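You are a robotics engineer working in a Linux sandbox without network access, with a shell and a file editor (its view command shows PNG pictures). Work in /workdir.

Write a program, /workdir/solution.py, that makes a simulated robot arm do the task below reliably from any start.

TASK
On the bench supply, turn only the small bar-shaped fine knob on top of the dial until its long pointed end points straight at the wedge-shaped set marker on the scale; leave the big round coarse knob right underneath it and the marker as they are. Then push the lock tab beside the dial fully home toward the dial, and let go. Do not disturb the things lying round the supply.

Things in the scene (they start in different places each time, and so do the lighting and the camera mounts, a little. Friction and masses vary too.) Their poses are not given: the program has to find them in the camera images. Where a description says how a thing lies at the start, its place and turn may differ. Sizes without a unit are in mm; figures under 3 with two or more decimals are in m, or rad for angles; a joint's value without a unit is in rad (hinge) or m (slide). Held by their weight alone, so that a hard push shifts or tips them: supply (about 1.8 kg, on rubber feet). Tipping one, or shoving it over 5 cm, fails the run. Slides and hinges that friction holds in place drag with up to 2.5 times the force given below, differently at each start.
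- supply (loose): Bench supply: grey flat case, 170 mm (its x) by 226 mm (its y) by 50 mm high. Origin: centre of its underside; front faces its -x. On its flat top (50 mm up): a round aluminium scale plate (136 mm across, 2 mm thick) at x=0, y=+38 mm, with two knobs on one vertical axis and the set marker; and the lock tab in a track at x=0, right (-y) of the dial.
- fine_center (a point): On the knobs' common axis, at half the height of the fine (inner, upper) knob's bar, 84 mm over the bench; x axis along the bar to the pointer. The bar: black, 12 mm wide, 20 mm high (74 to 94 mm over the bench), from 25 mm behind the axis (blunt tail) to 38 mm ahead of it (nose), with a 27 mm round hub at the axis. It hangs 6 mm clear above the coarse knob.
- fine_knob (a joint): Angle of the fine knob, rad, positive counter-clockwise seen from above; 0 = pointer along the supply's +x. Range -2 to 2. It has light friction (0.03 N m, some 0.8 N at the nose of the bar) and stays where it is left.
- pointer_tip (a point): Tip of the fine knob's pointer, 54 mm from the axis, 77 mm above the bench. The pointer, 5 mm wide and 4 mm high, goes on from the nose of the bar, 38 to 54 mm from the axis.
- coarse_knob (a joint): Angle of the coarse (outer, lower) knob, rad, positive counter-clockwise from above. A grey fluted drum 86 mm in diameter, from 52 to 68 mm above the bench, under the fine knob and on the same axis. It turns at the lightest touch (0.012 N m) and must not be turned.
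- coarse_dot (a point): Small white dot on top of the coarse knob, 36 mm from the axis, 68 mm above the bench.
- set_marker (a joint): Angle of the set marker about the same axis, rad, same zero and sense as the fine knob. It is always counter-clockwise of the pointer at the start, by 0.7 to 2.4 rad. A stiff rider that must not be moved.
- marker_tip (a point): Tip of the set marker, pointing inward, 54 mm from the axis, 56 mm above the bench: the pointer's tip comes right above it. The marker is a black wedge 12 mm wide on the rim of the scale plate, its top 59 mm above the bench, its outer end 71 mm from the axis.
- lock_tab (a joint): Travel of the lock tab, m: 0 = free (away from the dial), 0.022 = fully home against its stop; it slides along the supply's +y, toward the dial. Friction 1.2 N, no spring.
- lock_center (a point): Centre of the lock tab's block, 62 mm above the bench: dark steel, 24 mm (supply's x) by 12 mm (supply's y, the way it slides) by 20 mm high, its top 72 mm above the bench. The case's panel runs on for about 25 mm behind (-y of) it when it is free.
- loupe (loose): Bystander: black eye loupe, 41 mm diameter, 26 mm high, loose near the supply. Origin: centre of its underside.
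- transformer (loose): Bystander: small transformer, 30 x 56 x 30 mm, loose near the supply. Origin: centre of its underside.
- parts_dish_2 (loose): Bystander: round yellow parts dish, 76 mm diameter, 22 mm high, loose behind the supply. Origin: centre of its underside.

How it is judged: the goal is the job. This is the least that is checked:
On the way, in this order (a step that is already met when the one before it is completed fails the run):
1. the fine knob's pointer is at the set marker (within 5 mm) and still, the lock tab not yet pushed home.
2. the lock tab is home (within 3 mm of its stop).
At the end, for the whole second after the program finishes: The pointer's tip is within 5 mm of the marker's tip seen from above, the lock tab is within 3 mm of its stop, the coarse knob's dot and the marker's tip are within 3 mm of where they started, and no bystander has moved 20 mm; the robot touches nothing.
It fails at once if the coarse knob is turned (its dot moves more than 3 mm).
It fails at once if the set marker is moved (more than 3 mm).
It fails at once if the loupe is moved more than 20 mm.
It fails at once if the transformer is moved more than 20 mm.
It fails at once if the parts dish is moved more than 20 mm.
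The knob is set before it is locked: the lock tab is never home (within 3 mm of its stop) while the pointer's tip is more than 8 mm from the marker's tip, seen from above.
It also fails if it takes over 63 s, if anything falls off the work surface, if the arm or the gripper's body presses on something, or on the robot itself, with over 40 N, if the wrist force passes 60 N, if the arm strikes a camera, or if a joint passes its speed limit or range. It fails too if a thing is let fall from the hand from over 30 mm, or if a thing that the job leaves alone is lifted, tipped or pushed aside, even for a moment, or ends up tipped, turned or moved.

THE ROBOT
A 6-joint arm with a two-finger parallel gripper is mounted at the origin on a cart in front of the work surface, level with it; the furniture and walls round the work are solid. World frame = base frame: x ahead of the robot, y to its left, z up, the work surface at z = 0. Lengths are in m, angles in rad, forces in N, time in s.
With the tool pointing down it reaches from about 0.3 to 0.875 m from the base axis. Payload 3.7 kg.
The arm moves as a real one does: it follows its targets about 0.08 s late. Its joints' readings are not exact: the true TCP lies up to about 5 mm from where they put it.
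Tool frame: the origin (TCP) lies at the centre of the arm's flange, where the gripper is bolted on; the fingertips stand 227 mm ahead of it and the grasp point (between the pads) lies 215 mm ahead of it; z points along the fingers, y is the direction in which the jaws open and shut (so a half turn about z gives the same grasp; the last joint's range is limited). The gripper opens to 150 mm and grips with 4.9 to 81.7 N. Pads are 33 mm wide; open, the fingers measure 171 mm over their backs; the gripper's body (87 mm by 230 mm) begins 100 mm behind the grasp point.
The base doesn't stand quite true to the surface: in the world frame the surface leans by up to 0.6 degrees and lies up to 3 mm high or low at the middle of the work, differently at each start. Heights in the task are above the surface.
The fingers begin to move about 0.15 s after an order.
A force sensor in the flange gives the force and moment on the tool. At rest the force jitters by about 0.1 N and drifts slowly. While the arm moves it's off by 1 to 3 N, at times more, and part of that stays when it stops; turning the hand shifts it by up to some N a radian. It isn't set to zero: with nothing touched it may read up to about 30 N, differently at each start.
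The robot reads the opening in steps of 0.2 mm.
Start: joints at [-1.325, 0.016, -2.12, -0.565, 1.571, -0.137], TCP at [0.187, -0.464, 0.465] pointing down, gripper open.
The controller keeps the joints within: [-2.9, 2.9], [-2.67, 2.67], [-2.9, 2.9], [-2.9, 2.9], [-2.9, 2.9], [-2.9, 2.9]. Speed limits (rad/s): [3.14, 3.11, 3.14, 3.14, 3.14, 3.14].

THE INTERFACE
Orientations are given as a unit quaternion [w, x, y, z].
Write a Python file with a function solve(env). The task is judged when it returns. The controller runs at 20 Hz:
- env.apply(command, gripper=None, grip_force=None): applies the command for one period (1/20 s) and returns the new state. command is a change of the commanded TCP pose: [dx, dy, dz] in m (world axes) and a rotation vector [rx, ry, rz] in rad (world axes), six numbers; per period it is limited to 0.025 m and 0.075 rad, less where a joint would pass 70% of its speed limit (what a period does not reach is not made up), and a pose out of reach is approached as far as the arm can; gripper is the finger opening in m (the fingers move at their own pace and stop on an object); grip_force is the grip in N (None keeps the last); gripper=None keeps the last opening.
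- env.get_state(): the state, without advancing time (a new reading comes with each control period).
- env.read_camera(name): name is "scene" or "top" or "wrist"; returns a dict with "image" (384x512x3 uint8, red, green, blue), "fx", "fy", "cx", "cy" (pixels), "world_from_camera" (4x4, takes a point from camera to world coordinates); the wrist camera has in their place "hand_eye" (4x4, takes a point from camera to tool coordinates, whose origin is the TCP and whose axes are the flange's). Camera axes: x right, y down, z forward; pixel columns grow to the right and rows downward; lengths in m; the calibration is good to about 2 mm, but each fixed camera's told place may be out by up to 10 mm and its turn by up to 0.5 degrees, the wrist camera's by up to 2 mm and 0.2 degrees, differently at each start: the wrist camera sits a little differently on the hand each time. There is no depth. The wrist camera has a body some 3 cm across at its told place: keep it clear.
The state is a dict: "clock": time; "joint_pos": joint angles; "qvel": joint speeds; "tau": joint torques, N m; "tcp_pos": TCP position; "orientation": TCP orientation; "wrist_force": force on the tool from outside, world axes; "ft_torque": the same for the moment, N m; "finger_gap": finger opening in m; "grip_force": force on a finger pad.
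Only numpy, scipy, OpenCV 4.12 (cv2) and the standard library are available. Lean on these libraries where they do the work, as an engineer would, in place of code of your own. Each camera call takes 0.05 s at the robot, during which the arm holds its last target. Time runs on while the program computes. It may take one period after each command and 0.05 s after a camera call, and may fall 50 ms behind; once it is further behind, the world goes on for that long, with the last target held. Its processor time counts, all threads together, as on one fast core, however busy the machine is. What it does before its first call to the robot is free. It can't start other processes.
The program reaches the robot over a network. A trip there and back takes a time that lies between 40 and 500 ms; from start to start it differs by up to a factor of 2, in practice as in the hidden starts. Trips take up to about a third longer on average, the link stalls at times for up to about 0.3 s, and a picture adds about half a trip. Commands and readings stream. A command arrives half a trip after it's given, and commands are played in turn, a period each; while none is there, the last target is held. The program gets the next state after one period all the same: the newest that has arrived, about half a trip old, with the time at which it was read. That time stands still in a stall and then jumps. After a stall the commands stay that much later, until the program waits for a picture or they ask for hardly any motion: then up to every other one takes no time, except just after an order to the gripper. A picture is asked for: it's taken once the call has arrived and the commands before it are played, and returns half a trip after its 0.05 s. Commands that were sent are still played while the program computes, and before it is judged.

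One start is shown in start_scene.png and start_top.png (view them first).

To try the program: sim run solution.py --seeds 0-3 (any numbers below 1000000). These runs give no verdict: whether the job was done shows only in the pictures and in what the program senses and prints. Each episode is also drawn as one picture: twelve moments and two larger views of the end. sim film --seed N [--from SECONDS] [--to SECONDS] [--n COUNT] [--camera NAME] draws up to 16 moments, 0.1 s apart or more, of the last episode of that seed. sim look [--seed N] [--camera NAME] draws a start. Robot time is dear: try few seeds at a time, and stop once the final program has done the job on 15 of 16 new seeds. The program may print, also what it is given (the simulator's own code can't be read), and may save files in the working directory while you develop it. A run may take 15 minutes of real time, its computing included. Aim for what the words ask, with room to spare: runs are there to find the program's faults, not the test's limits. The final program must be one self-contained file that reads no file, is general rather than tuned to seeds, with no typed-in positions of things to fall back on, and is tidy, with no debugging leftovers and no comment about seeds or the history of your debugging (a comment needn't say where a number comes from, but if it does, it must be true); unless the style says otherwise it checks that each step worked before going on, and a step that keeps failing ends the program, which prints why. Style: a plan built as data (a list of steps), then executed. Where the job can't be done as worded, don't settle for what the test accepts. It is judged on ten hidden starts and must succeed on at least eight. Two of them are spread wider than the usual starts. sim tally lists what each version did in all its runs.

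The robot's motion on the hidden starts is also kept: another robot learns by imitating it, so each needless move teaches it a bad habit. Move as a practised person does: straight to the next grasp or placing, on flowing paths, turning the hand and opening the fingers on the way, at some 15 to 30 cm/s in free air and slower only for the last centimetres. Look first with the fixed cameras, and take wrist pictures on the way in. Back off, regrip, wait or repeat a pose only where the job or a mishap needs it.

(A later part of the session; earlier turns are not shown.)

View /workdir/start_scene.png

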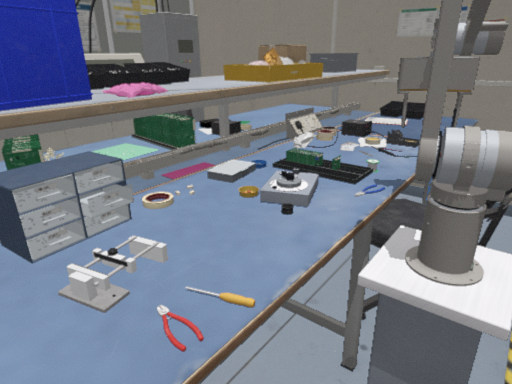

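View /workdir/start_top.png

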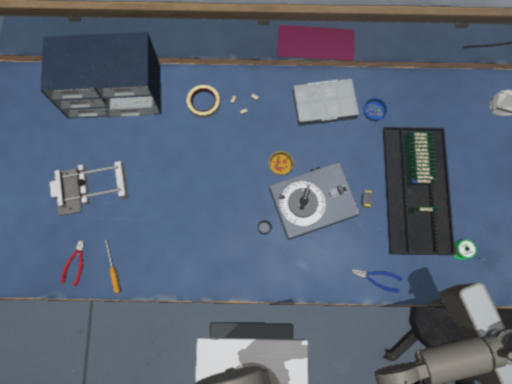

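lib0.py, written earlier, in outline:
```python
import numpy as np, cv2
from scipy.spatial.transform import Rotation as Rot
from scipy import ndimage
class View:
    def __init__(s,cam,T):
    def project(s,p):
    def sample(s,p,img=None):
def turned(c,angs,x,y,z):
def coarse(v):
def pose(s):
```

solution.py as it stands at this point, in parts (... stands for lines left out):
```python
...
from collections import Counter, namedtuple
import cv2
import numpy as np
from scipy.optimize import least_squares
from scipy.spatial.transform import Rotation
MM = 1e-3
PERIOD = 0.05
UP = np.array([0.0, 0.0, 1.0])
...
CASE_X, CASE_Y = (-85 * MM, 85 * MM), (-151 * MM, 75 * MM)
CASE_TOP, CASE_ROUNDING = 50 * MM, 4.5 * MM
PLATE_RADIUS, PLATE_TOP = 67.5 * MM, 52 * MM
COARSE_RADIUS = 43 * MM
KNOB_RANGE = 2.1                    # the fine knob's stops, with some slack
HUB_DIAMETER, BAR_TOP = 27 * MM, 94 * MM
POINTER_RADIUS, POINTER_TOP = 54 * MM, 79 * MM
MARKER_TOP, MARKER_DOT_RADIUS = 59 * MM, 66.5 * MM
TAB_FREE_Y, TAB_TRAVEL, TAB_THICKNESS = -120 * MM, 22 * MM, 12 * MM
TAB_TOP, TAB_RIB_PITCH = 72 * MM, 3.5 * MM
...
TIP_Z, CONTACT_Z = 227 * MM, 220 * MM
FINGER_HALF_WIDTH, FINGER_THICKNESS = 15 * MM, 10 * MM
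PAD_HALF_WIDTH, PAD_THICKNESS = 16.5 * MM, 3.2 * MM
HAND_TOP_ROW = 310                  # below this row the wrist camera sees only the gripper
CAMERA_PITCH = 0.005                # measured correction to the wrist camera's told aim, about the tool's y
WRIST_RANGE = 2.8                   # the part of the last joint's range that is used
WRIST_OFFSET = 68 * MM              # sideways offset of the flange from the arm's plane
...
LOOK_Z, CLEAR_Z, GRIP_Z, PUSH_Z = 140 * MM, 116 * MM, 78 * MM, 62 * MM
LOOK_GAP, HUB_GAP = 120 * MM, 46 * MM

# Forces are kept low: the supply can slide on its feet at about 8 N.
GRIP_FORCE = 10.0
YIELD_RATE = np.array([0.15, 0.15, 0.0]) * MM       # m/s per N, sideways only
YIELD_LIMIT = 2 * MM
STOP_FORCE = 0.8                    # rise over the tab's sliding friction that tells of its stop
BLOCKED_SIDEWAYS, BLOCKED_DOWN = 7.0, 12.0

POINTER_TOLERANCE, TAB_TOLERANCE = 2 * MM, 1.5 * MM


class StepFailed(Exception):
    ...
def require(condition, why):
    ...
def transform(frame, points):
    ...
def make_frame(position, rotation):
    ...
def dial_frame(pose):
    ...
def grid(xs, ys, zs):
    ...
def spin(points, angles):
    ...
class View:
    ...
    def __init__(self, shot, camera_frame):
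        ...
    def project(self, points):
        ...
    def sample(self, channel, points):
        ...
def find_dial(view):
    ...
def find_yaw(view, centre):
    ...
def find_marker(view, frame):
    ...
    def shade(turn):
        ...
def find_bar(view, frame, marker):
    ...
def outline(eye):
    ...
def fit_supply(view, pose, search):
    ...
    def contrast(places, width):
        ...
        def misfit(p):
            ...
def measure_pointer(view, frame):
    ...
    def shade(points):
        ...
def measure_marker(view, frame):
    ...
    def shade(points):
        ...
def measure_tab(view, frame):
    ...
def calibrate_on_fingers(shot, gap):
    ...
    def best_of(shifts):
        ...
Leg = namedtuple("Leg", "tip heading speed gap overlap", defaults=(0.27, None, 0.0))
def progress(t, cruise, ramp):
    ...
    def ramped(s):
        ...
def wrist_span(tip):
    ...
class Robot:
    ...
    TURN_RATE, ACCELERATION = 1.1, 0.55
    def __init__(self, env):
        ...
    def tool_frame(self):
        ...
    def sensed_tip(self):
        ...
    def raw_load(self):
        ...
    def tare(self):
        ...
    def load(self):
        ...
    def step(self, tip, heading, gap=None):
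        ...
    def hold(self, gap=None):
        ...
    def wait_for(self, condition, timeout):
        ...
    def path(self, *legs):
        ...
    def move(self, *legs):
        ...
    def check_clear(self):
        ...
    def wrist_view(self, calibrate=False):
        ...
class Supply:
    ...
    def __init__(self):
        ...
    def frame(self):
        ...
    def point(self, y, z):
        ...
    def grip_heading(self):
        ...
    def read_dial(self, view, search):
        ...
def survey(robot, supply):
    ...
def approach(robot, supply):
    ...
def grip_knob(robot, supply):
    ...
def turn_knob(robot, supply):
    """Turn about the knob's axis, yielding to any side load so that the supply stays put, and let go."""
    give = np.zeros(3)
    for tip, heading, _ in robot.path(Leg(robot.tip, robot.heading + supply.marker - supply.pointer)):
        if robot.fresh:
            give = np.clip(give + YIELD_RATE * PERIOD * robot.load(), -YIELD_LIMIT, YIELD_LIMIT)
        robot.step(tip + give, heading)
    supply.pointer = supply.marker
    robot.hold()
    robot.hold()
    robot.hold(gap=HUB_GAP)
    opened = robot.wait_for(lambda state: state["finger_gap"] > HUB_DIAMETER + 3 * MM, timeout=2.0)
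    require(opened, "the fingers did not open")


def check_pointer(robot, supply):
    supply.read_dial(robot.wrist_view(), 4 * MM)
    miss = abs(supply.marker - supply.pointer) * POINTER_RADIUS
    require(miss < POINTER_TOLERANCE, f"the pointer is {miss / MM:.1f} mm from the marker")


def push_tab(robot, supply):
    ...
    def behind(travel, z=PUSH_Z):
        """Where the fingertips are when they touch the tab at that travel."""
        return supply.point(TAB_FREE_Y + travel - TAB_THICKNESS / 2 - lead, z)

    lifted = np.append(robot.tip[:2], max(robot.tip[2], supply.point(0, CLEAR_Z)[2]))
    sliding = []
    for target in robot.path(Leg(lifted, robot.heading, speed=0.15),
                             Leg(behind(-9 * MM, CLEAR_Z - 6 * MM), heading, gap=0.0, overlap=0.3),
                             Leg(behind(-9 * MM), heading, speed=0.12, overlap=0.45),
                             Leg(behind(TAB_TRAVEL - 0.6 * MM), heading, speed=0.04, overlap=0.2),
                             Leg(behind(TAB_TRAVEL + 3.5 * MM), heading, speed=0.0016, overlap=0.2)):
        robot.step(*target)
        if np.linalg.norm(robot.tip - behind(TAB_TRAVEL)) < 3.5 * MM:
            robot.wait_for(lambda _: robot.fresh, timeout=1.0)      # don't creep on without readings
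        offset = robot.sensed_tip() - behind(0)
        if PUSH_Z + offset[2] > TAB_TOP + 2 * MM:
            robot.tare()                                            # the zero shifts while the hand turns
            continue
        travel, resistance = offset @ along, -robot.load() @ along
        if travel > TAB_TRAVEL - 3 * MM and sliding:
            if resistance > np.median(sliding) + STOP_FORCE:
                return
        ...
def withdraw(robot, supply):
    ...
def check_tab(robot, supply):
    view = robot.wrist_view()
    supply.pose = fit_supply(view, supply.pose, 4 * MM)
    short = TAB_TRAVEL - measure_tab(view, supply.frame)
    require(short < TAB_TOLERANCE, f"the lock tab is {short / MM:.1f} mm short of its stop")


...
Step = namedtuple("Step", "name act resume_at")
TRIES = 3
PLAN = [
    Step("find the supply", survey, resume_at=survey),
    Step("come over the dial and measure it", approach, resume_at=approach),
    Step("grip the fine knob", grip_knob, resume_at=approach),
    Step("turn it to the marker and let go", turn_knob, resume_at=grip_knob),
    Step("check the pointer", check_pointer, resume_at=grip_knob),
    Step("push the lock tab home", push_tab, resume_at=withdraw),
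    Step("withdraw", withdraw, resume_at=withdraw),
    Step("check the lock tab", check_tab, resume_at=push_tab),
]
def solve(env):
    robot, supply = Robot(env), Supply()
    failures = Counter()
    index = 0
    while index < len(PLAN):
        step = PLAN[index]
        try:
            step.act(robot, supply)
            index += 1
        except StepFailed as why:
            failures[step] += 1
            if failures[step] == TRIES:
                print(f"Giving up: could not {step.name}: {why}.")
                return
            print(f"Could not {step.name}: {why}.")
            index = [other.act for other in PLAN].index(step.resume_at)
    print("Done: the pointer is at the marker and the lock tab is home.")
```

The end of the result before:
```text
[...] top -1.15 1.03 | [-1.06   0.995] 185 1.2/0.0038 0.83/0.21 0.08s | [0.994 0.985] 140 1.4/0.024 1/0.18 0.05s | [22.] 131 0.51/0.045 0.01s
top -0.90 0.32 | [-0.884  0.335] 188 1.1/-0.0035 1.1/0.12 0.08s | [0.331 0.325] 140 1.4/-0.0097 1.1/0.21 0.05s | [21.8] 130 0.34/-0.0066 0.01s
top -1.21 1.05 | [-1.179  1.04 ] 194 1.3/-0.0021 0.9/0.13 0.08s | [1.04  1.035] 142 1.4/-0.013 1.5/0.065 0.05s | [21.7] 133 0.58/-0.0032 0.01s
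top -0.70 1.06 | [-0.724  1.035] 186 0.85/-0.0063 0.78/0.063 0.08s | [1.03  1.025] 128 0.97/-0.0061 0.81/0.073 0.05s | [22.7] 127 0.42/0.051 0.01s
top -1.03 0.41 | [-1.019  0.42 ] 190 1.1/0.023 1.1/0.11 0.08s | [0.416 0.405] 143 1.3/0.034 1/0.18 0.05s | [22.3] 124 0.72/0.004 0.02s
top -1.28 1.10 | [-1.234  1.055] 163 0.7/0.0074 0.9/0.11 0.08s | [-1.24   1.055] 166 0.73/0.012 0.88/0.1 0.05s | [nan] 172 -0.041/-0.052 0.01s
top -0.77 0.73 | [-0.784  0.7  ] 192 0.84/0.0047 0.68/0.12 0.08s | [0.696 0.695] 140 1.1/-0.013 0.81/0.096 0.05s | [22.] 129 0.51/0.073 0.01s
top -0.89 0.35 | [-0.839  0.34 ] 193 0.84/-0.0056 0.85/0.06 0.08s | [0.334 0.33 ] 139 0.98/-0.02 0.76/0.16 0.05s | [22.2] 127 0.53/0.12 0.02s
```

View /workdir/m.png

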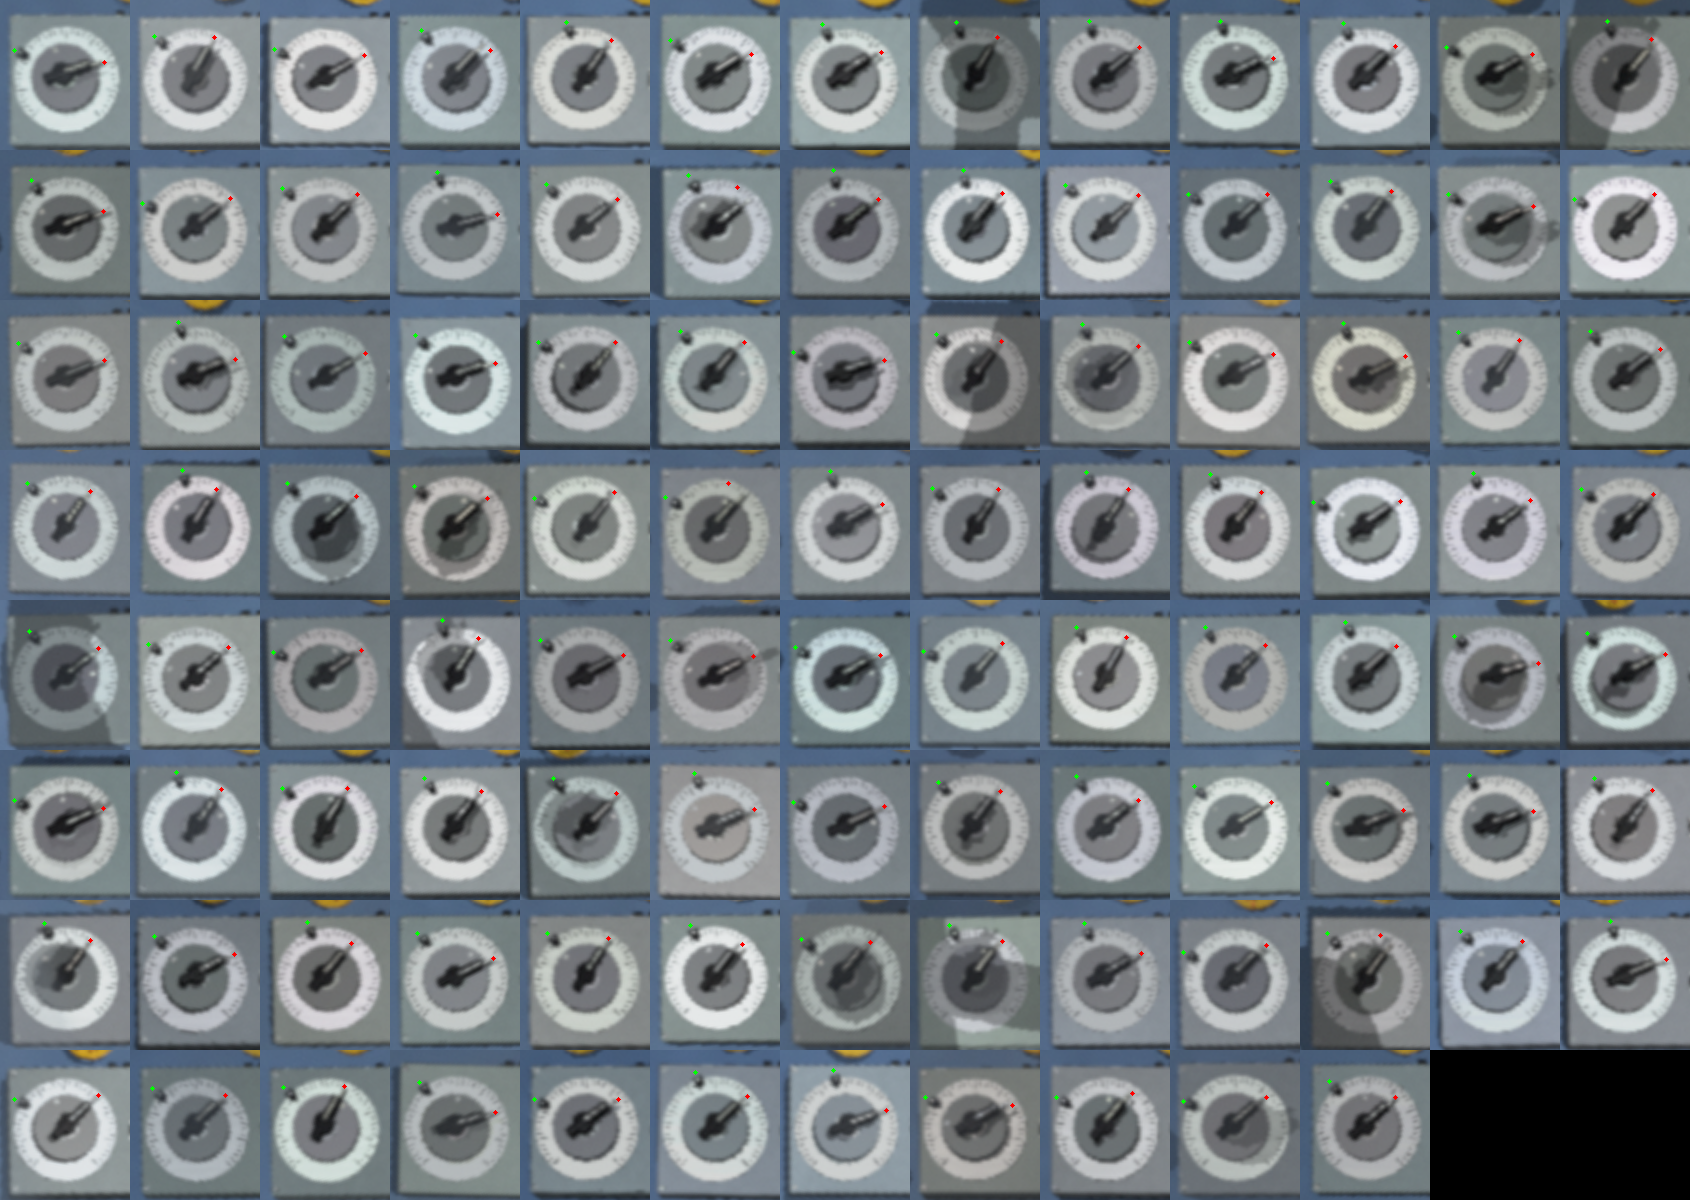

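```bash
cd /workdir; cat > t10.py <<'E'
from solution import *
import pickle,glob
from lib0 import pose as P
rng=np.random.default_rng(0);R={}
for f in sorted(glob.glob('data/p2*'))+sorted(glob.glob('data/d_*')):
    d=pickle.load(open(f,'rb'));c=d['pics'][0][1];v=View(c,c['world_from_camera']);ce=find_dial(v);q=np.r_[ce,find_yaw(v,ce),0,0]
    n,w,s,i=d['pics'][1];v=View(w,P(s)@calibrate_on_fingers(w,s['finger_gap']));q=fit_supply(v,q,.028);q=fit_supply(v,q,.004);c0=transform(dial_frame(q),(0,0,.078))
    for dy in(0,.05,.1,.15):
        for k in range(6):
            p=np.r_[q[:3]+rng.uniform(-1,1,3)*[.024,.024,.008],q[3]+dy*rng.choice([-1,1]),0,0]
            try: r=fit_supply(v,p,.028);e=transform(dial_frame(r),(0,0,.078))-c0;e=(np.hypot(*e[:2])*1e3,abs(e[2])*1e3,abs(r[3]-q[3]))
            except StepFailed: e=(99,99,99)
            R.setdefault(dy,[]).append(e)
for k,r in R.items(): print(k,np.percentile(r,[50,90,100],axis=0).T.round(3).tolist())
E
OMP_NUM_THREADS=1 python3 t10.py
```

```text
0 [[0.04, 0.076, 0.106], [0.029, 0.061, 0.094], [0.0, 0.0, 0.001]]
0.05 [[0.037, 0.066, 0.086], [0.026, 0.065, 0.103], [0.0, 0.0, 0.001]]
0.1 [[0.033, 0.065, 0.094], [0.028, 0.071, 0.102], [0.0, 0.0, 0.001]]
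0.15 [[0.039, 0.069, 0.354], [0.023, 0.07, 1.682], [0.0, 0.0, 0.085]]
```

```bash
cd /workdir; python3 - <<'E'
s=open('solution.py').read()
def rep(a,b):
    global s
    assert s.count(a)==1,a
    s=s.replace(a,b)
rep('''            if resistance > np.median(sliding) + STOP_FORCE:
''','''            felt = np.median(sliding)
            friction = felt if felt > TAB_FRICTION[0] / 2 else TAB_FRICTION[1]      # a part-pushed tab is met late
            if resistance > friction + STOP_FORCE:
''')
rep("STOP_FORCE = 0.8 ","TAB_FRICTION = (1.2, 3.0)           # least and greatest\nSTOP_FORCE = 0.8 ")
rep('''mm from the marker")
''','''mm from the marker")
    print(f"The pointer is {miss / MM:.1f} mm from the marker.")
''')
rep('''    short = TAB_TRAVEL - measure_tab(view, supply.frame)
    require(short < TAB_TOLERANCE, f"the lock tab is {short / MM:.1f} mm short of its stop")
''','''    travel = measure_tab(view, supply.frame)
    finding = f"lock tab has travelled {travel / MM:.1f} of {TAB_TRAVEL / MM:.0f} mm"
    require(travel > TAB_TRAVEL - TAB_TOLERANCE, f"the {finding}")
    print(f"The {finding}.")
''')
rep('print("Done: the pointer is at the marker and the lock tab is home.")','print("Done.")')
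open('solution.py','w').write(s)
f=s.replace("robot.heading + supply.marker - supply.pointer)):","robot.heading + supply.marker - supply.pointer - (FAULT.pop('turn',0)))):").replace("        if travel > TAB_TRAVEL - 3 * MM and sliding:","        if travel > 12*MM and FAULT.pop('push',0): return\n        if travel > TAB_TRAVEL - 3 * MM and sliding:").replace("    robot, supply = Robot(env), Supply()","    robot, supply = Robot(env), Supply()\n    global FAULT; FAULT=dict(turn=.15,push=1)")
open('fault.py','w').write(f+open('rec.py').read()+open('wrap.py').read())
E
sim run fault.py --seeds 13; sed -n 1,75p solution.py; sed -n '/^# -* motion/,$p' solution.py; python3 -m pyflakes solution.py; awk 'length>120' solution.py
```

```text
seed 13: ran (23.37 s, 0.22 s of it while the program computed)
  peaks (forces smoothed over 0.04 s; joint_speed as a share of its limit): {'wrist_N': 8.76, 'joint_speed': 0.43}
  printed:
    0.0 survey axis [606. 172.  52.] ang [-0.14  0.    0.  ] ptr -1.280 mk 1.100
    3.9 approach axis [592.1 169.   52.3] ang [-0.114  0.007  0.016] ptr -1.240 mk 1.060
    5.2 grip_knob 
    8.2 turn_knob give [1.065 0.891 0.   ] heading 0.80
    8.5 check_pointer axis [591.6 169.   52. ] ang [-0.111  0.     0.009] ptr 0.904 mk 1.050
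    Could not check the pointer: the pointer is 7.9 mm from the marker.
    9.3 grip_knob 
    10.1 turn_knob give [ 0.194 -0.083  0.   ] heading 0.94
    The pointer is 0.0 mm from the marker.
    10.4 check_pointer axis [591.7 169.1  52.1] ang [-0.113 -0.002  0.007] ptr 1.044 mk 1.045
    12.6 push_tab travel 12.6 load [-1.373 -1.969  2.08 ]
    13.5 withdraw 
    13.9 check_tab axis [591.3 169.3  54. ] ang [-0.111  0.025  0.009] ptr 1.044 mk 1.045
    Could not check the lock tab: the lock tab has travelled 20.4 of 22 mm.
    16.7 push_tab travel 22.7 load [ 0.102 -3.953  3.131]
    17.6 withdraw 
    The lock tab has travelled 22.8 of 22 mm.
    17.9 check_tab axis [591.3 169.3  53.7] ang [-0.11   0.023  0.009] ptr 1.044 mk 1.045
    Done.
    AUDIT supply moved [-0.344 -0.002 -0.071] dot 0.352 -> 0.356 marker 1.060 -> 1.060 tab 22.8
seed 13 drawn, picture: /workdir/pics/film_18_13.png
1 run
"""Turn a bench supply's fine knob to its set marker, then push the lock tab home.

The top camera finds the supply; the wrist camera measures it against the fingertips.
The job is the list PLAN at the end of this file: each step acts, then checks its result.

Dial frame: origin on the knobs' axis at bench level, axes those of the supply.
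A heading is the direction of the tool's x axis about the vertical. Units: m, rad, N, s.
"""
from collections import Counter, namedtuple

import cv2
import numpy as np
from scipy.optimize import least_squares
from scipy.spatial.transform import Rotation

MM = 1e-3
PERIOD = 0.05
UP = np.array([0.0, 0.0, 1.0])

# The supply, in the dial frame.
CASE_X, CASE_Y = (-85 * MM, 85 * MM), (-151 * MM, 75 * MM)
CASE_TOP, CASE_ROUNDING = 50 * MM, 4.5 * MM
PLATE_RADIUS, PLATE_TOP = 67.5 * MM, 52 * MM
COARSE_RADIUS = 43 * MM
KNOB_RANGE = 2.1                    # the fine knob's stops, with some slack
HUB_DIAMETER, BAR_TOP = 27 * MM, 94 * MM
POINTER_RADIUS, POINTER_TOP = 54 * MM, 79 * MM
MARKER_TOP, MARKER_DOT_RADIUS = 59 * MM, 66.5 * MM
TAB_FREE_Y, TAB_TRAVEL, TAB_THICKNESS = -120 * MM, 22 * MM, 12 * MM
TAB_TOP, TAB_RIB_PITCH = 72 * MM, 3.5 * MM

# The gripper, in the tool frame.
TIP_Z, CONTACT_Z = 227 * MM, 220 * MM
FINGER_HALF_WIDTH, FINGER_THICKNESS = 15 * MM, 10 * MM
PAD_HALF_WIDTH, PAD_THICKNESS = 16.5 * MM, 3.2 * MM
HAND_TOP_ROW = 310                  # below this row the wrist camera sees only the gripper
CAMERA_PITCH = 0.005                # measured correction to the wrist camera's told aim, about the tool's y
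WRIST_RANGE = 2.8                   # the part of the last joint's range that is used
WRIST_OFFSET = 68 * MM              # sideways offset of the flange from the arm's plane

# Fingertip heights over the bench, and finger openings.
LOOK_Z, CLEAR_Z, GRIP_Z, PUSH_Z = 140 * MM, 116 * MM, 78 * MM, 62 * MM
LOOK_GAP, HUB_GAP = 120 * MM, 46 * MM

# Forces are kept low: the supply can slide on its feet at about 8 N.
GRIP_FORCE = 10.0
YIELD_RATE = np.array([0.15, 0.15, 0.0]) * MM       # m/s per N, sideways only
YIELD_LIMIT = 2 * MM
TAB_FRICTION = (1.2, 3.0)           # least and greatest
STOP_FORCE = 0.8                    # rise over the tab's sliding friction that tells of its stop
BLOCKED_SIDEWAYS, BLOCKED_DOWN = 7.0, 12.0

POINTER_TOLERANCE, TAB_TOLERANCE = 2 * MM, 1.5 * MM


class StepFailed(Exception):
    """A step's check did not pass."""


def require(condition, why):
    if not condition:
        raise StepFailed(why)


# ---------------------------------------------------------------- geometry

def transform(frame, points):
    return np.asarray(points) @ frame[:3, :3].T + frame[:3, 3]


def make_frame(position, rotation):
    frame = np.eye(4)
    frame[:3, :3], frame[:3, 3] = rotation.as_matrix(), position
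    return frame

# ---------------------------------------------------------------- motion

# A straight stretch to `tip` (between the fingertips). It starts `overlap` seconds before the one
# before it ends, which rounds the corner; `gap` is ordered as it starts.
Leg = namedtuple("Leg", "tip heading speed gap overlap", defaults=(0.27, None, 0.0))


def progress(t, cruise, ramp):
    """Share of a stretch covered at time t: a smooth ramp up, a steady speed, a smooth ramp down."""
    def ramped(s):
        rising = np.clip(s, 0, ramp)
        return (rising - ramp / np.pi * np.sin(np.pi * rising / ramp)) / 2 + np.maximum(s - ramp, 0)
    return (ramped(t) - ramped(t - cruise)) / cruise


def wrist_span(tip):
    """Least and greatest heading that the last joint allows with the fingertips at `tip`."""
    arm = np.arctan2(tip[1], tip[0]) - np.arcsin(WRIST_OFFSET / np.hypot(tip[0], tip[1]))
    return arm - WRIST_RANGE, arm + WRIST_RANGE


class Robot:
    """Streams fingertip paths with the tool pointing down, and keeps track of what was commanded."""

    TURN_RATE, ACCELERATION = 1.1, 0.55

    def __init__(self, env):
        self.env = env
        self.state = env.get_state()
        self.fresh = True
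        tool = self.tool_frame()
        self.tip = tool[:3, 3] - TIP_Z * UP
        self.heading = np.arctan2(tool[1, 0], tool[0, 0])
        self.mount = None
        self.tare()

    def tool_frame(self):
        return make_frame(self.state["tcp_pos"], Rotation.from_quat(self.state["orientation"], scalar_first=True))

    def sensed_tip(self):
        return transform(self.tool_frame(), TIP_Z * UP)

    def raw_load(self):
        """Force at the fingertips in tool axes; sideways it comes from the moment, which is steadier."""
        to_tool = self.tool_frame()[:3, :3].T
        moment, force = to_tool @ self.state["ft_torque"], to_tool @ self.state["wrist_force"]
        return np.array([moment[1] / CONTACT_Z, -moment[0] / CONTACT_Z, force[2]])

    def tare(self):
        self.zero = self.raw_load()

    def load(self):
        """Force on the fingertips since the last tare, in world axes."""
        return self.tool_frame()[:3, :3] @ (self.raw_load() - self.zero)

    def step(self, tip, heading, gap=None):
        """Command one period; `fresh` tells whether a new reading came with it."""
        command = np.append(tip - self.tip, (heading - self.heading) * UP)
        state = self.env.apply(command, gripper=gap, grip_force=None if gap is None else GRIP_FORCE)
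        self.fresh = state["clock"] > self.state["clock"]
        self.state, self.tip, self.heading = state, tip, heading

    def hold(self, gap=None):
        self.step(self.tip, self.heading, gap)

    def wait_for(self, condition, timeout):
        for _ in range(round(timeout / PERIOD)):
            if condition(self.state):
                return True
            self.hold()
        return False

    def path(self, *legs):
        """One (tip, heading, gap order) per period along the legs."""
        start = previous = np.append(self.tip, self.heading)
        stretches, end = [], 0.0
        for leg in legs:
            change = np.append(leg.tip, leg.heading) - previous
            length, turn = np.linalg.norm(change[:3]), abs(change[3])
            ramp = np.clip(np.sqrt(max(length, 0.12 * turn) / self.ACCELERATION), 0.2, 0.55)
            cruise = max(length / leg.speed, turn / self.TURN_RATE, ramp)
            begin = max(end - leg.overlap, 0.0)
            stretches.append((begin, cruise, ramp, change, leg.gap))
            previous, end = previous + change, max(end, begin + cruise + ramp)
        times = np.arange(1, np.ceil(end / PERIOD) + 1) * PERIOD
        poses = start + sum(np.outer(progress(times - begin, cruise, ramp), change)
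                            for begin, cruise, ramp, change, _ in stretches)
        orders = {int(begin / PERIOD): gap for begin, *_, gap in stretches if gap is not None}
        return [(pose[:3], pose[3], orders.get(i)) for i, pose in enumerate(poses)]

    def move(self, *legs):
        for target in self.path(*legs):
            self.step(*target)

    def check_clear(self):
        force = self.load()
        require(np.hypot(force[0], force[1]) < BLOCKED_SIDEWAYS and force[2] < BLOCKED_DOWN,
                f"the fingers are blocked (force {np.round(force, 1)} N)")

    def wrist_view(self, calibrate=False):
        """A wrist picture at rest. Calibrating the camera's mount needs the fingers wide open."""
        self.hold()
        self.hold()
        shot = self.env.read_camera("wrist")
        self.state = self.env.get_state()
        if calibrate:
            self.mount = calibrate_on_fingers(shot, self.state["finger_gap"])
        return View(shot, self.tool_frame() @ self.mount)


# ---------------------------------------------------------------- the job

class Supply:
    """What is known of the supply: its pose, and the pointer's and the marker's angles on it."""

    def __init__(self):
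        self.pose = self.pointer = self.marker = None

    @property
    def frame(self):
        return dial_frame(self.pose)

    def point(self, y, z):
        """World position of a point on the line through the dial and the lock tab."""
        return transform(self.frame, (0, y, z))

    def grip_heading(self):
        """Heading along the bar: towards the pointer if the wrist can make the whole turn that way."""
        low, high = wrist_span(self.pose)
        start, turn = self.pose[3] + self.pointer, self.marker - self.pointer
        fitting = [h for h in start + np.pi * np.array([0, 1, -1]) if low < h < high and low < h + turn < high]
        require(fitting, "the turn is beyond the wrist's range")
        return fitting[0]

    def read_dial(self, view, search):
        self.pose = fit_supply(view, self.pose, search)
        self.pointer = measure_pointer(view, self.frame)
        self.marker = measure_marker(view, self.frame)


def survey(robot, supply):
    shot = robot.env.read_camera("top")
    view = View(shot, shot["world_from_camera"])
    centre = find_dial(view)
    supply.pose = np.append(centre, (find_yaw(view, centre), 0, 0))
    supply.marker = find_marker(view, supply.frame)
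    supply.pointer = find_bar(view, supply.frame, supply.marker)


def approach(robot, supply):
    robot.move(Leg(supply.point(0, LOOK_Z), supply.grip_heading(), gap=LOOK_GAP))
    supply.read_dial(robot.wrist_view(calibrate=True), 28 * MM)


def grip_knob(robot, supply):
    """Come down astride the bar and pinch its hub, well above the coarse knob."""
    heading = supply.grip_heading()
    legs = [Leg(supply.point(0, GRIP_Z), heading, speed=0.06, overlap=0.3)]
    if robot.tip[2] > supply.point(0, CLEAR_Z)[2]:
        legs.insert(0, Leg(supply.point(0, BAR_TOP + 8 * MM), heading, speed=0.15, gap=HUB_GAP))
    robot.tare()
    for target in robot.path(*legs):
        robot.step(*target)
        robot.check_clear()
    robot.hold(gap=0.0)
    robot.tare()
    gripped = robot.wait_for(lambda state: state["grip_force"] > 0.7 * GRIP_FORCE, timeout=2.0)
    gap = robot.state["finger_gap"]
    require(gripped and abs(gap - HUB_DIAMETER) < 4 * MM, f"the hub is not in the fingers (gap {gap / MM:.1f} mm)")


def turn_knob(robot, supply):
    """Turn about the knob's axis, yielding to any side load so that the supply stays put, and let go."""
    give = np.zeros(3)
    for tip, heading, _ in robot.path(Leg(robot.tip, robot.heading + supply.marker - supply.pointer)):
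        if robot.fresh:
            give = np.clip(give + YIELD_RATE * PERIOD * robot.load(), -YIELD_LIMIT, YIELD_LIMIT)
        robot.step(tip + give, heading)
    supply.pointer = supply.marker
    robot.hold()
    robot.hold()
    robot.hold(gap=HUB_GAP)
    opened = robot.wait_for(lambda state: state["finger_gap"] > HUB_DIAMETER + 3 * MM, timeout=2.0)
    require(opened, "the fingers did not open")


def check_pointer(robot, supply):
    supply.read_dial(robot.wrist_view(), 4 * MM)
    miss = abs(supply.marker - supply.pointer) * POINTER_RADIUS
    require(miss < POINTER_TOLERANCE, f"the pointer is {miss / MM:.1f} mm from the marker")
    print(f"The pointer is {miss / MM:.1f} mm from the marker.")


def push_tab(robot, supply):
    """Go over to behind the tab and push it with the shut fingers' edges until its stop is felt."""
    along = supply.frame[:3, 1]
    square = supply.pose[3] + np.pi / 2
    heading = np.clip(square, *wrist_span(supply.point(TAB_FREE_Y, 0)))
    lead = PAD_HALF_WIDTH * abs(np.cos(square - heading)) + FINGER_THICKNESS * abs(np.sin(square - heading))

    def behind(travel, z=PUSH_Z):
        """Where the fingertips are when they touch the tab at that travel."""
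        return supply.point(TAB_FREE_Y + travel - TAB_THICKNESS / 2 - lead, z)

    lifted = np.append(robot.tip[:2], max(robot.tip[2], supply.point(0, CLEAR_Z)[2]))
    sliding = []
    for target in robot.path(Leg(lifted, robot.heading, speed=0.15),
                             Leg(behind(-9 * MM, CLEAR_Z - 6 * MM), heading, gap=0.0, overlap=0.3),
                             Leg(behind(-9 * MM), heading, speed=0.12, overlap=0.45),
                             Leg(behind(TAB_TRAVEL - 0.6 * MM), heading, speed=0.04, overlap=0.2),
                             Leg(behind(TAB_TRAVEL + 3.5 * MM), heading, speed=0.0016, overlap=0.2)):
        robot.step(*target)
        if np.linalg.norm(robot.tip - behind(TAB_TRAVEL)) < 3.5 * MM:
            robot.wait_for(lambda _: robot.fresh, timeout=1.0)      # don't creep on without readings
        offset = robot.sensed_tip() - behind(0)
        if PUSH_Z + offset[2] > TAB_TOP + 2 * MM:
            robot.tare()                                            # the zero shifts while the hand turns
            continue
        travel, resistance = offset @ along, -robot.load() @ along
        if travel > TAB_TRAVEL - 3 * MM and sliding:
            felt = np.median(sliding)
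            friction = felt if felt > TAB_FRICTION[0] / 2 else TAB_FRICTION[1]      # a part-pushed tab is met late
            if resistance > friction + STOP_FORCE:
                return
        elif travel > 5 * MM:
            sliding.append(resistance)
        robot.check_clear()
    raise StepFailed("the tab's stop was not felt")


def withdraw(robot, supply):
    back = robot.tip - 5 * MM * supply.frame[:3, 1]
    robot.move(Leg(back, robot.heading),
               Leg(np.append(back[:2], supply.point(0, LOOK_Z)[2]), robot.heading, speed=0.2, overlap=0.3))


def check_tab(robot, supply):
    view = robot.wrist_view()
    supply.pose = fit_supply(view, supply.pose, 4 * MM)
    travel = measure_tab(view, supply.frame)
    finding = f"lock tab has travelled {travel / MM:.1f} of {TAB_TRAVEL / MM:.0f} mm"
    require(travel > TAB_TRAVEL - TAB_TOLERANCE, f"the {finding}")
    print(f"The {finding}.")


# When a step fails, the job resumes at `resume_at`; a step that fails TRIES times ends it.
Step = namedtuple("Step", "name act resume_at")
TRIES = 3
PLAN = [
    Step("find the supply", survey, resume_at=survey),
    Step("come over the dial and measure it", approach, resume_at=approach),
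    Step("grip the fine knob", grip_knob, resume_at=approach),
    Step("turn it to the marker and let go", turn_knob, resume_at=grip_knob),
    Step("check the pointer", check_pointer, resume_at=grip_knob),
    Step("push the lock tab home", push_tab, resume_at=withdraw),
    Step("withdraw", withdraw, resume_at=withdraw),
    Step("check the lock tab", check_tab, resume_at=push_tab),
]


def solve(env):
    robot, supply = Robot(env), Supply()
    failures = Counter()
    index = 0
    while index < len(PLAN):
        step = PLAN[index]
        try:
            step.act(robot, supply)
            index += 1
        except StepFailed as why:
            failures[step] += 1
            if failures[step] == TRIES:
                print(f"Giving up: could not {step.name}: {why}.")
                return
            print(f"Could not {step.name}: {why}.")
            index = [other.act for other in PLAN].index(step.resume_at)
    print("Done.")
    patches = np.minimum([view.sample(view.log_grey, places + shift) for shift in grid(offsets, offsets, 0)], drum_shade)
    shade = np.array([view.sample(view.log_grey, transform(frame, rib + grid(0, travels + k * TAB_RIB_PITCH / 2, 0)[:, None])).mean(1)
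```

```bash
cd /workdir; python3 - <<'E'
s=open('solution.py').read()
def rep(a,b):
    global s
    assert s.count(a)==1,a
    s=s.replace(a,b)
rep('''    patches = np.minimum([view.sample(view.log_grey, places + shift) for shift in grid(offsets, offsets, 0)], drum_shade)
''','''    patches = np.array([view.sample(view.log_grey, places + shift) for shift in grid(offsets, offsets, 0)])
    patches = np.minimum(patches, drum_shade)       # the bright plate must not count
''')
a=s.index("    shade = np.array([view.sample(view.log_grey, transform(frame, rib");b=s.index("    ridges =")
s=s[:a]+'''    places = rib + grid(0, travels, 0)[:, None]
    shade = np.array([view.sample(view.log_grey, transform(frame, places + (0, k * TAB_RIB_PITCH / 2, 0))).mean(1)
                      for k in range(-3, 4)])
'''+s[b:]
rep('''    robot.hold()
    robot.hold()
    robot.hold(gap=HUB_GAP)''','''    robot.hold(gap=HUB_GAP)''')
rep('''            if failures[step] == TRIES:
                print(f"Giving up: could not {step.name}: {why}.")
                return
            print(f"Could not {step.name}: {why}.")
''','''            print(f"Step '{step.name}' failed: {why}.")
            if failures[step] == TRIES:
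                print(f"Giving up after {TRIES} tries.")
                return
''')
open('solution.py','w').write(s)
E
awk 'length>120' solution.py; sim run solution.py --seeds 1000-1007
```

```text
seed 1000: ran (14.27 s, 0.12 s of it while the program computed)
  peaks (forces smoothed over 0.04 s; joint_speed as a share of its limit): {'wrist_N': 6.95, 'joint_speed': 0.42}
  printed:
    The pointer is 0.5 mm from the marker.
    The lock tab has travelled 22.0 of 22 mm.
    Done.
seed 1001: ran (13.86 s, 0.07 s of it while the program computed)
  peaks (forces smoothed over 0.04 s; joint_speed as a share of its limit): {'wrist_N': 7.38, 'joint_speed': 0.4}
  printed:
    The pointer is 0.5 mm from the marker.
    The lock tab has travelled 22.6 of 22 mm.
    Done.
seed 1002: ran (13.56 s, 0.14 s of it while the program computed)
  peaks (forces smoothed over 0.04 s; joint_speed as a share of its limit): {'wrist_N': 5.46, 'joint_speed': 0.47}
  printed:
    The pointer is 0.5 mm from the marker.
    The lock tab has travelled 21.9 of 22 mm.
    Done.
seed 1003: ran (13.11 s, 0.14 s of it while the program computed)
  peaks (forces smoothed over 0.04 s; joint_speed as a share of its limit): {'wrist_N': 5.45, 'joint_speed': 0.47}
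  printed:
    The pointer is 0.5 mm from the marker.
    The lock tab has travelled 22.0 of 22 mm.
    Done.
seed 1004: ran (13.38 s, 0.08 s of it while the program computed)
  peaks (forces smoothed over 0.04 s; joint_speed as a share of its limit): {'wrist_N': 6.65, 'joint_speed': 0.49}
  printed:
    The pointer is 0.3 mm from the marker.
    The lock tab has travelled 22.1 of 22 mm.
    Done.
seed 1005: ran (14.11 s, 0.14 s of it while the program computed)
  peaks (forces smoothed over 0.04 s; joint_speed as a share of its limit): {'wrist_N': 6.04, 'joint_speed': 0.41}
  printed:
    The pointer is 0.0 mm from the marker.
    The lock tab has travelled 22.3 of 22 mm.
    Done.
seed 1006: ran (13.99 s, 0.07 s of it while the program computed)
  peaks (forces smoothed over 0.04 s; joint_speed as a share of its limit): {'wrist_N': 4.68, 'joint_speed': 0.43}
  printed:
    The pointer is 0.6 mm from the marker.
    The lock tab has travelled 22.2 of 22 mm.
    Done.
seed 1007: ran (14.26 s, 0.12 s of it while the program computed)
  peaks (forces smoothed over 0.04 s; joint_speed as a share of its limit): {'wrist_N': 5.62, 'joint_speed': 0.47}
  printed:
    The pointer is 0.5 mm from the marker.
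    The lock tab has travelled 22.1 of 22 mm.
    Done.
seed 1000 drawn, picture: /workdir/pics/film_26_1000.png
seed 1001 drawn, picture: /workdir/pics/film_26_1001.png
seed 1002 drawn, picture: /workdir/pics/film_26_1002.png
seed 1003 drawn, picture: /workdir/pics/film_26_1003.png
seed 1004 drawn, picture: /workdir/pics/film_26_1004.png
seed 1005 drawn, picture: /workdir/pics/film_26_1005.png
seed 1006 drawn, picture: /workdir/pics/film_26_1006.png
seed 1007 drawn, picture: /workdir/pics/film_26_1007.png
8 run
```

```bash
cd /workdir; sim run solution.py --seeds 1008-1015 | grep -v drawn; sim tally; python3 -c "
import cv2,numpy as np,glob
fs=sorted(glob.glob('pics/film_*_10[01]?.png'),key=lambda f:f[-8:]);print(len(fs))
ims=[cv2.imread(f)[675:] for f in fs]
t=[np.hstack([i[0:300,190:460],cv2.resize(i[90:330,740:1000],(325,300))]) for i in ims];t+=[t[0]*0]*2
cv2.imwrite('m.png',np.vstack([np.hstack(t[i:i+3]) for i in range(0,18,3)]))"; cp pics/film_*_1008.png m0.png
```

View /workdir/m.png

View /workdir/m0.png

```text
seed 1008: ran (13.95 s, 0.13 s of it while the program computed)
  peaks (forces smoothed over 0.04 s; joint_speed as a share of its limit): {'wrist_N': 4.86, 'joint_speed': 0.49}
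  printed:
    The pointer is 0.1 mm from the marker.
    The lock tab has travelled 22.0 of 22 mm.
    Done.
seed 1009: ran (14.19 s, 0.12 s of it while the program computed)
  peaks (forces smoothed over 0.04 s; joint_speed as a share of its limit): {'wrist_N': 5.43, 'joint_speed': 0.47}
  printed:
    The pointer is 0.5 mm from the marker.
    The lock tab has travelled 22.5 of 22 mm.
    Done.
seed 1010: ran (13.13 s, 0.13 s of it while the program computed)
  peaks (forces smoothed over 0.04 s; joint_speed as a share of its limit): {'wrist_N': 8.59, 'joint_speed': 0.48}
  printed:
    The pointer is 0.0 mm from the marker.
    The lock tab has travelled 21.9 of 22 mm.
    Done.
seed 1011: ran (14.48 s, 0.12 s of it while the program computed)
  peaks (forces smoothed over 0.04 s; joint_speed as a share of its limit): {'wrist_N': 5.28, 'joint_speed': 0.44}
  printed:
    The pointer is 0.0 mm from the marker.
    The lock tab has travelled 22.2 of 22 mm.
    Done.
seed 1012: ran (13.57 s, 0.13 s of it while the program computed)
  peaks (forces smoothed over 0.04 s; joint_speed as a share of its limit): {'wrist_N': 4.56, 'joint_speed': 0.46}
  printed:
    The pointer is 0.0 mm from the marker.
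    The lock tab has travelled 21.8 of 22 mm.
    Done.
seed 1013: ran (13.39 s, 0.15 s of it while the program computed)
  peaks (forces smoothed over 0.04 s; joint_speed as a share of its limit): {'wrist_N': 5.67, 'joint_speed': 0.43}
  printed:
    The pointer is 0.3 mm from the marker.
    The lock tab has travelled 22.0 of 22 mm.
    Done.
seed 1014: ran (13.64 s, 0.14 s of it while the program computed)
  peaks (forces smoothed over 0.04 s; joint_speed as a share of its limit): {'wrist_N': 6.35, 'joint_speed': 0.41}
  printed:
    The pointer is 0.0 mm from the marker.
    The lock tab has travelled 22.0 of 22 mm.
    Done.
seed 1015: ran (14.48 s, 0.12 s of it while the program computed)
  peaks (forces smoothed over 0.04 s; joint_speed as a share of its limit): {'wrist_N': 6.03, 'joint_speed': 0.43}
  printed:
    The pointer is 0.3 mm from the marker.
    The lock tab has travelled 22.2 of 22 mm.
    Done.
8 run
version 1, probe0.py: 2 runs, on seeds 0-1; peak wrist force 0 N, highest fall 0 mm, largest shift of a thing to be left alone 0 mm
version 2, probe1.py: 2 runs, on seeds 1-2; peak wrist force 2 N, highest fall 0 mm, largest shift of a thing to be left alone 0 mm
version 3, probe2.py: 2 runs, on seeds 3-4; peak wrist force 10 N, highest fall 0 mm, largest shift of a thing to be left alone 3 mm
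version 4, dev.py: 4 runs, on seeds 5-8; peak wrist force 13 N, highest fall 0 mm, largest shift of a thing to be left alone 1 mm
version 5, dev.py: 4 runs, on seeds 9-12; peak wrist force 10 N, highest fall 0 mm, largest shift of a thing to be left alone 0 mm
version 6, dev.py: 3 runs, on seeds 13-15; peak wrist force 6 N, highest fall 0 mm, largest shift of a thing to be left alone 0 mm
version 7, fault.py: 1 runs, on seeds 13; peak wrist force 9 N, highest fall 0 mm, largest shift of a thing to be left alone 0 mm
version 8, solution.py as it stands: 16 runs, on seeds 1000-1015; peak wrist force 9 N, highest fall 0 mm, largest shift of a thing to be left alone 0 mm
16
```

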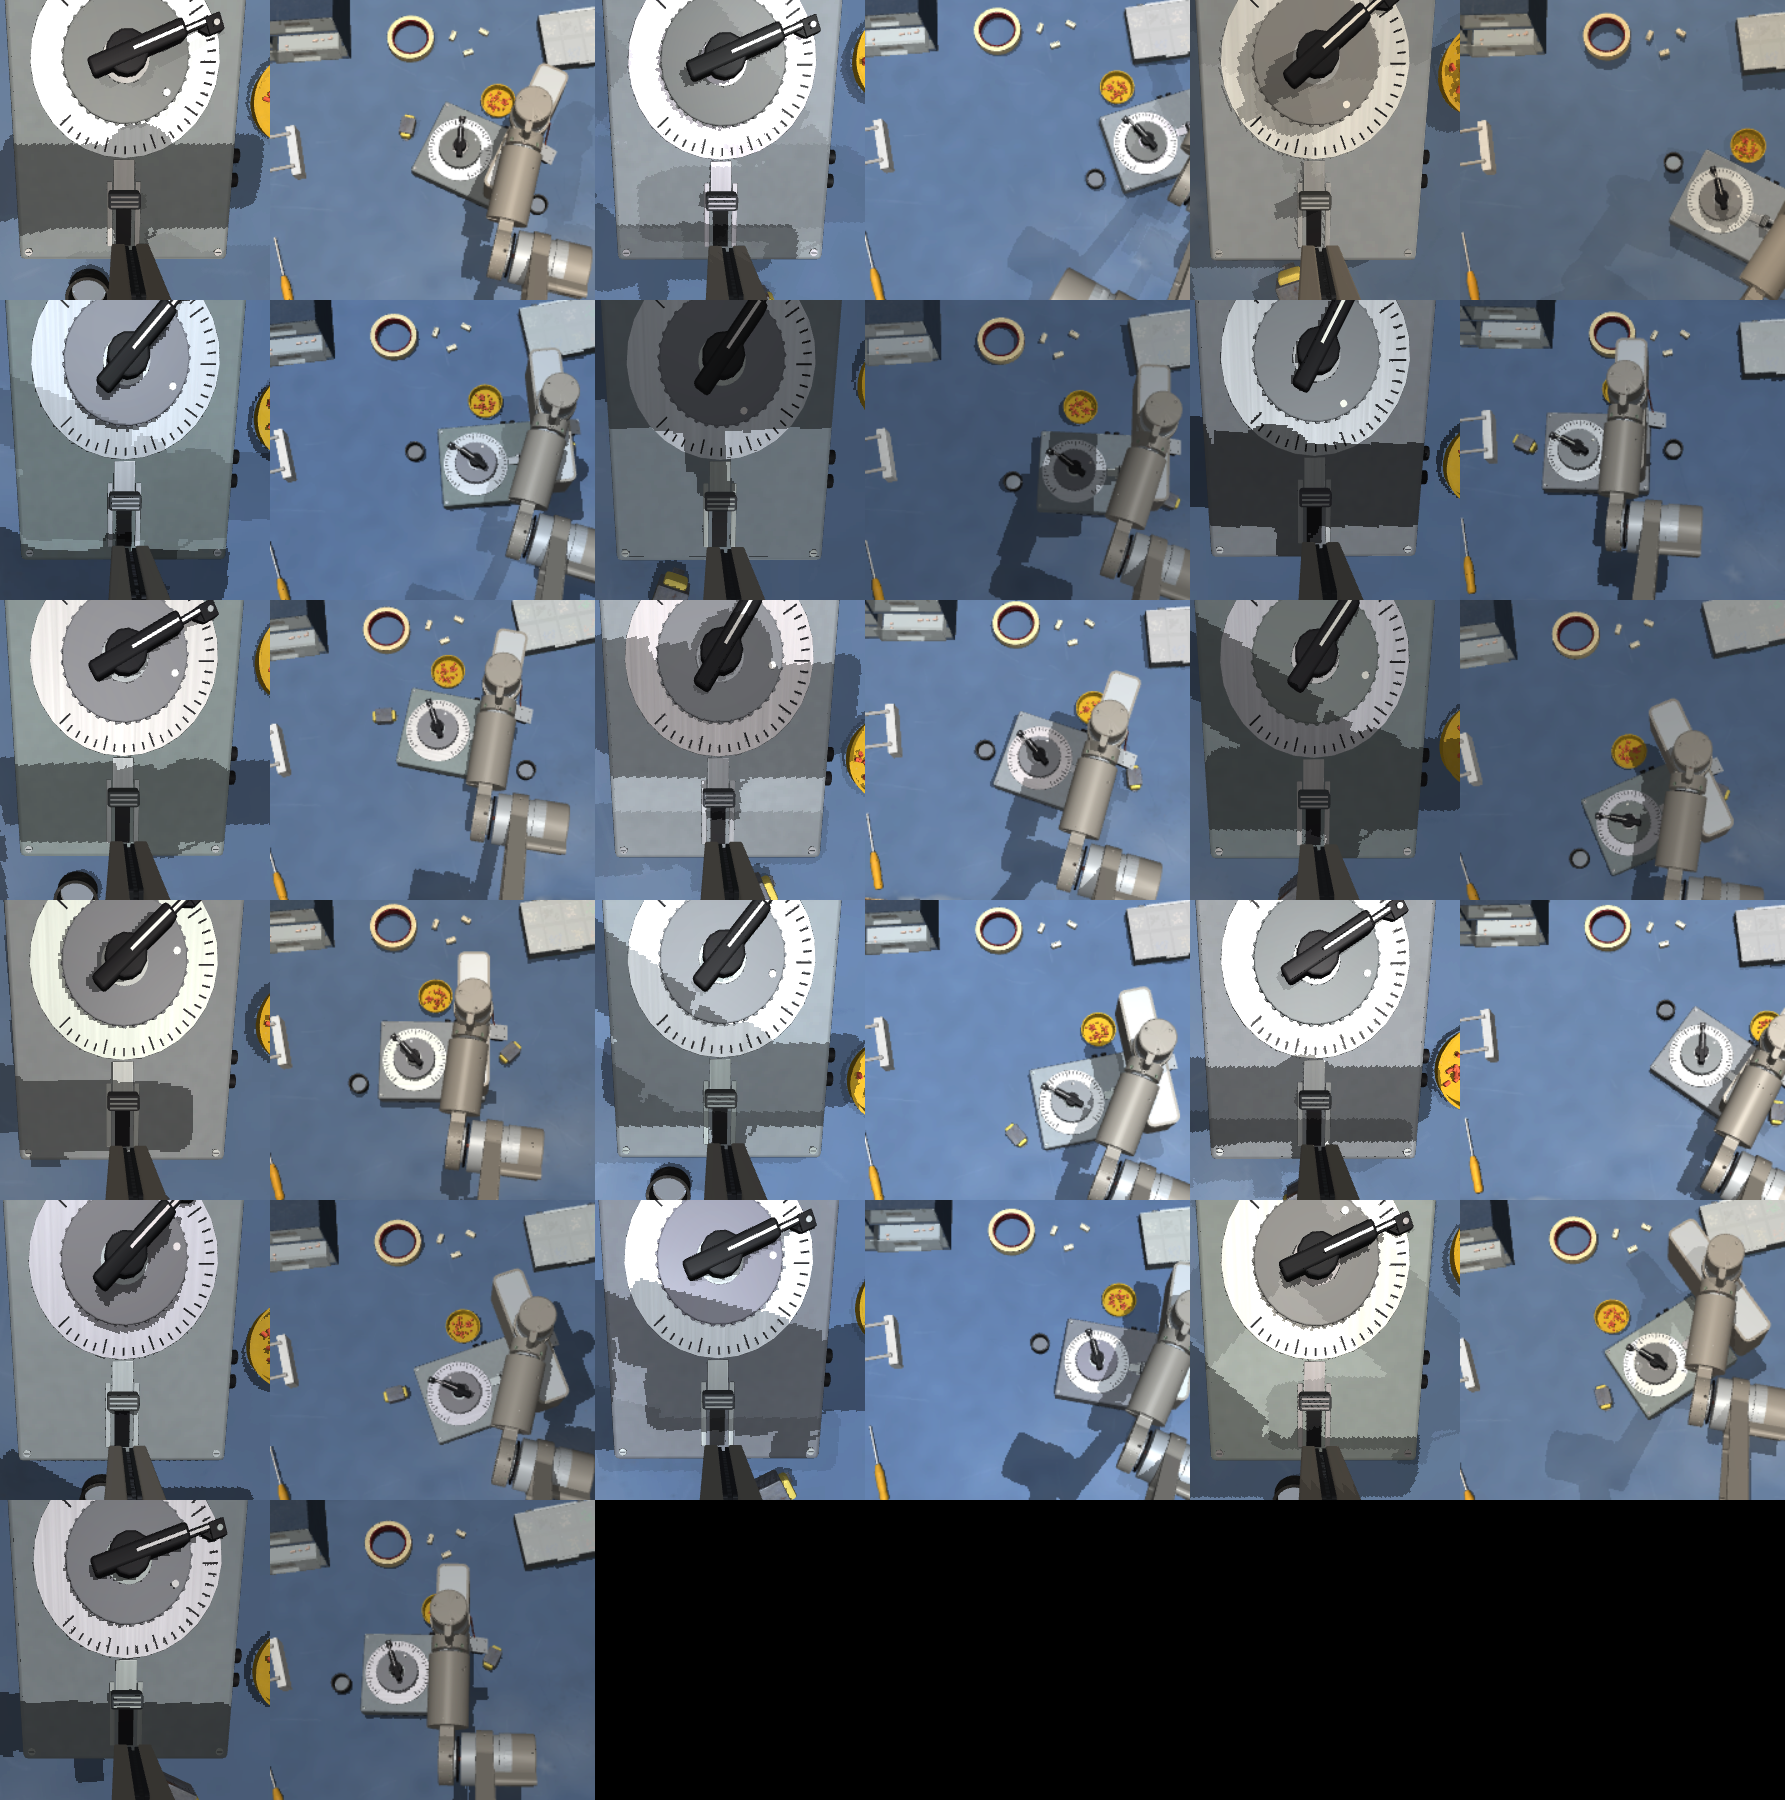

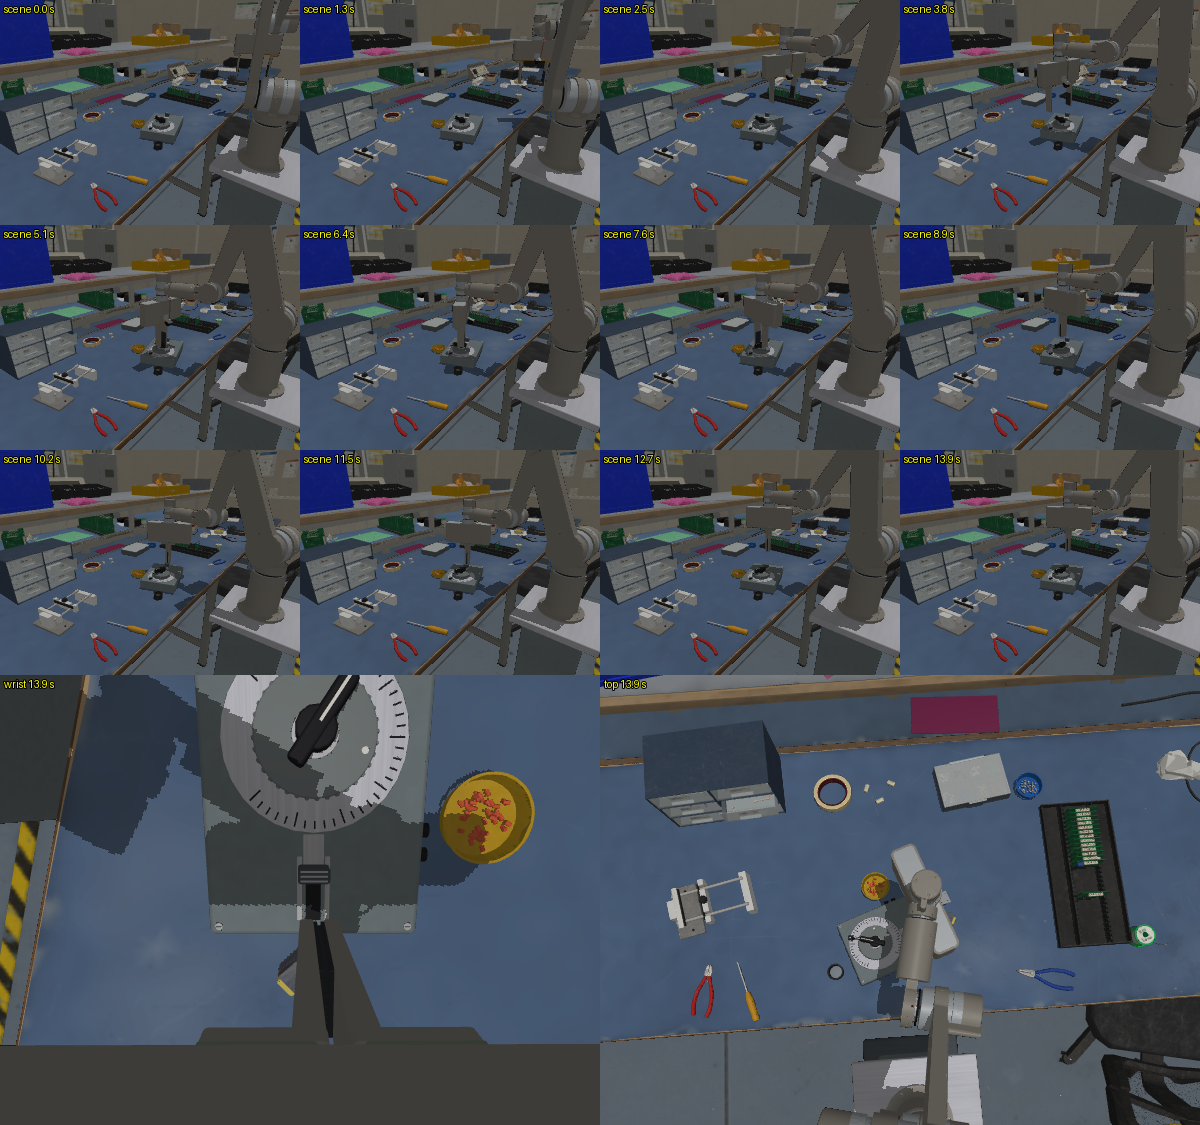

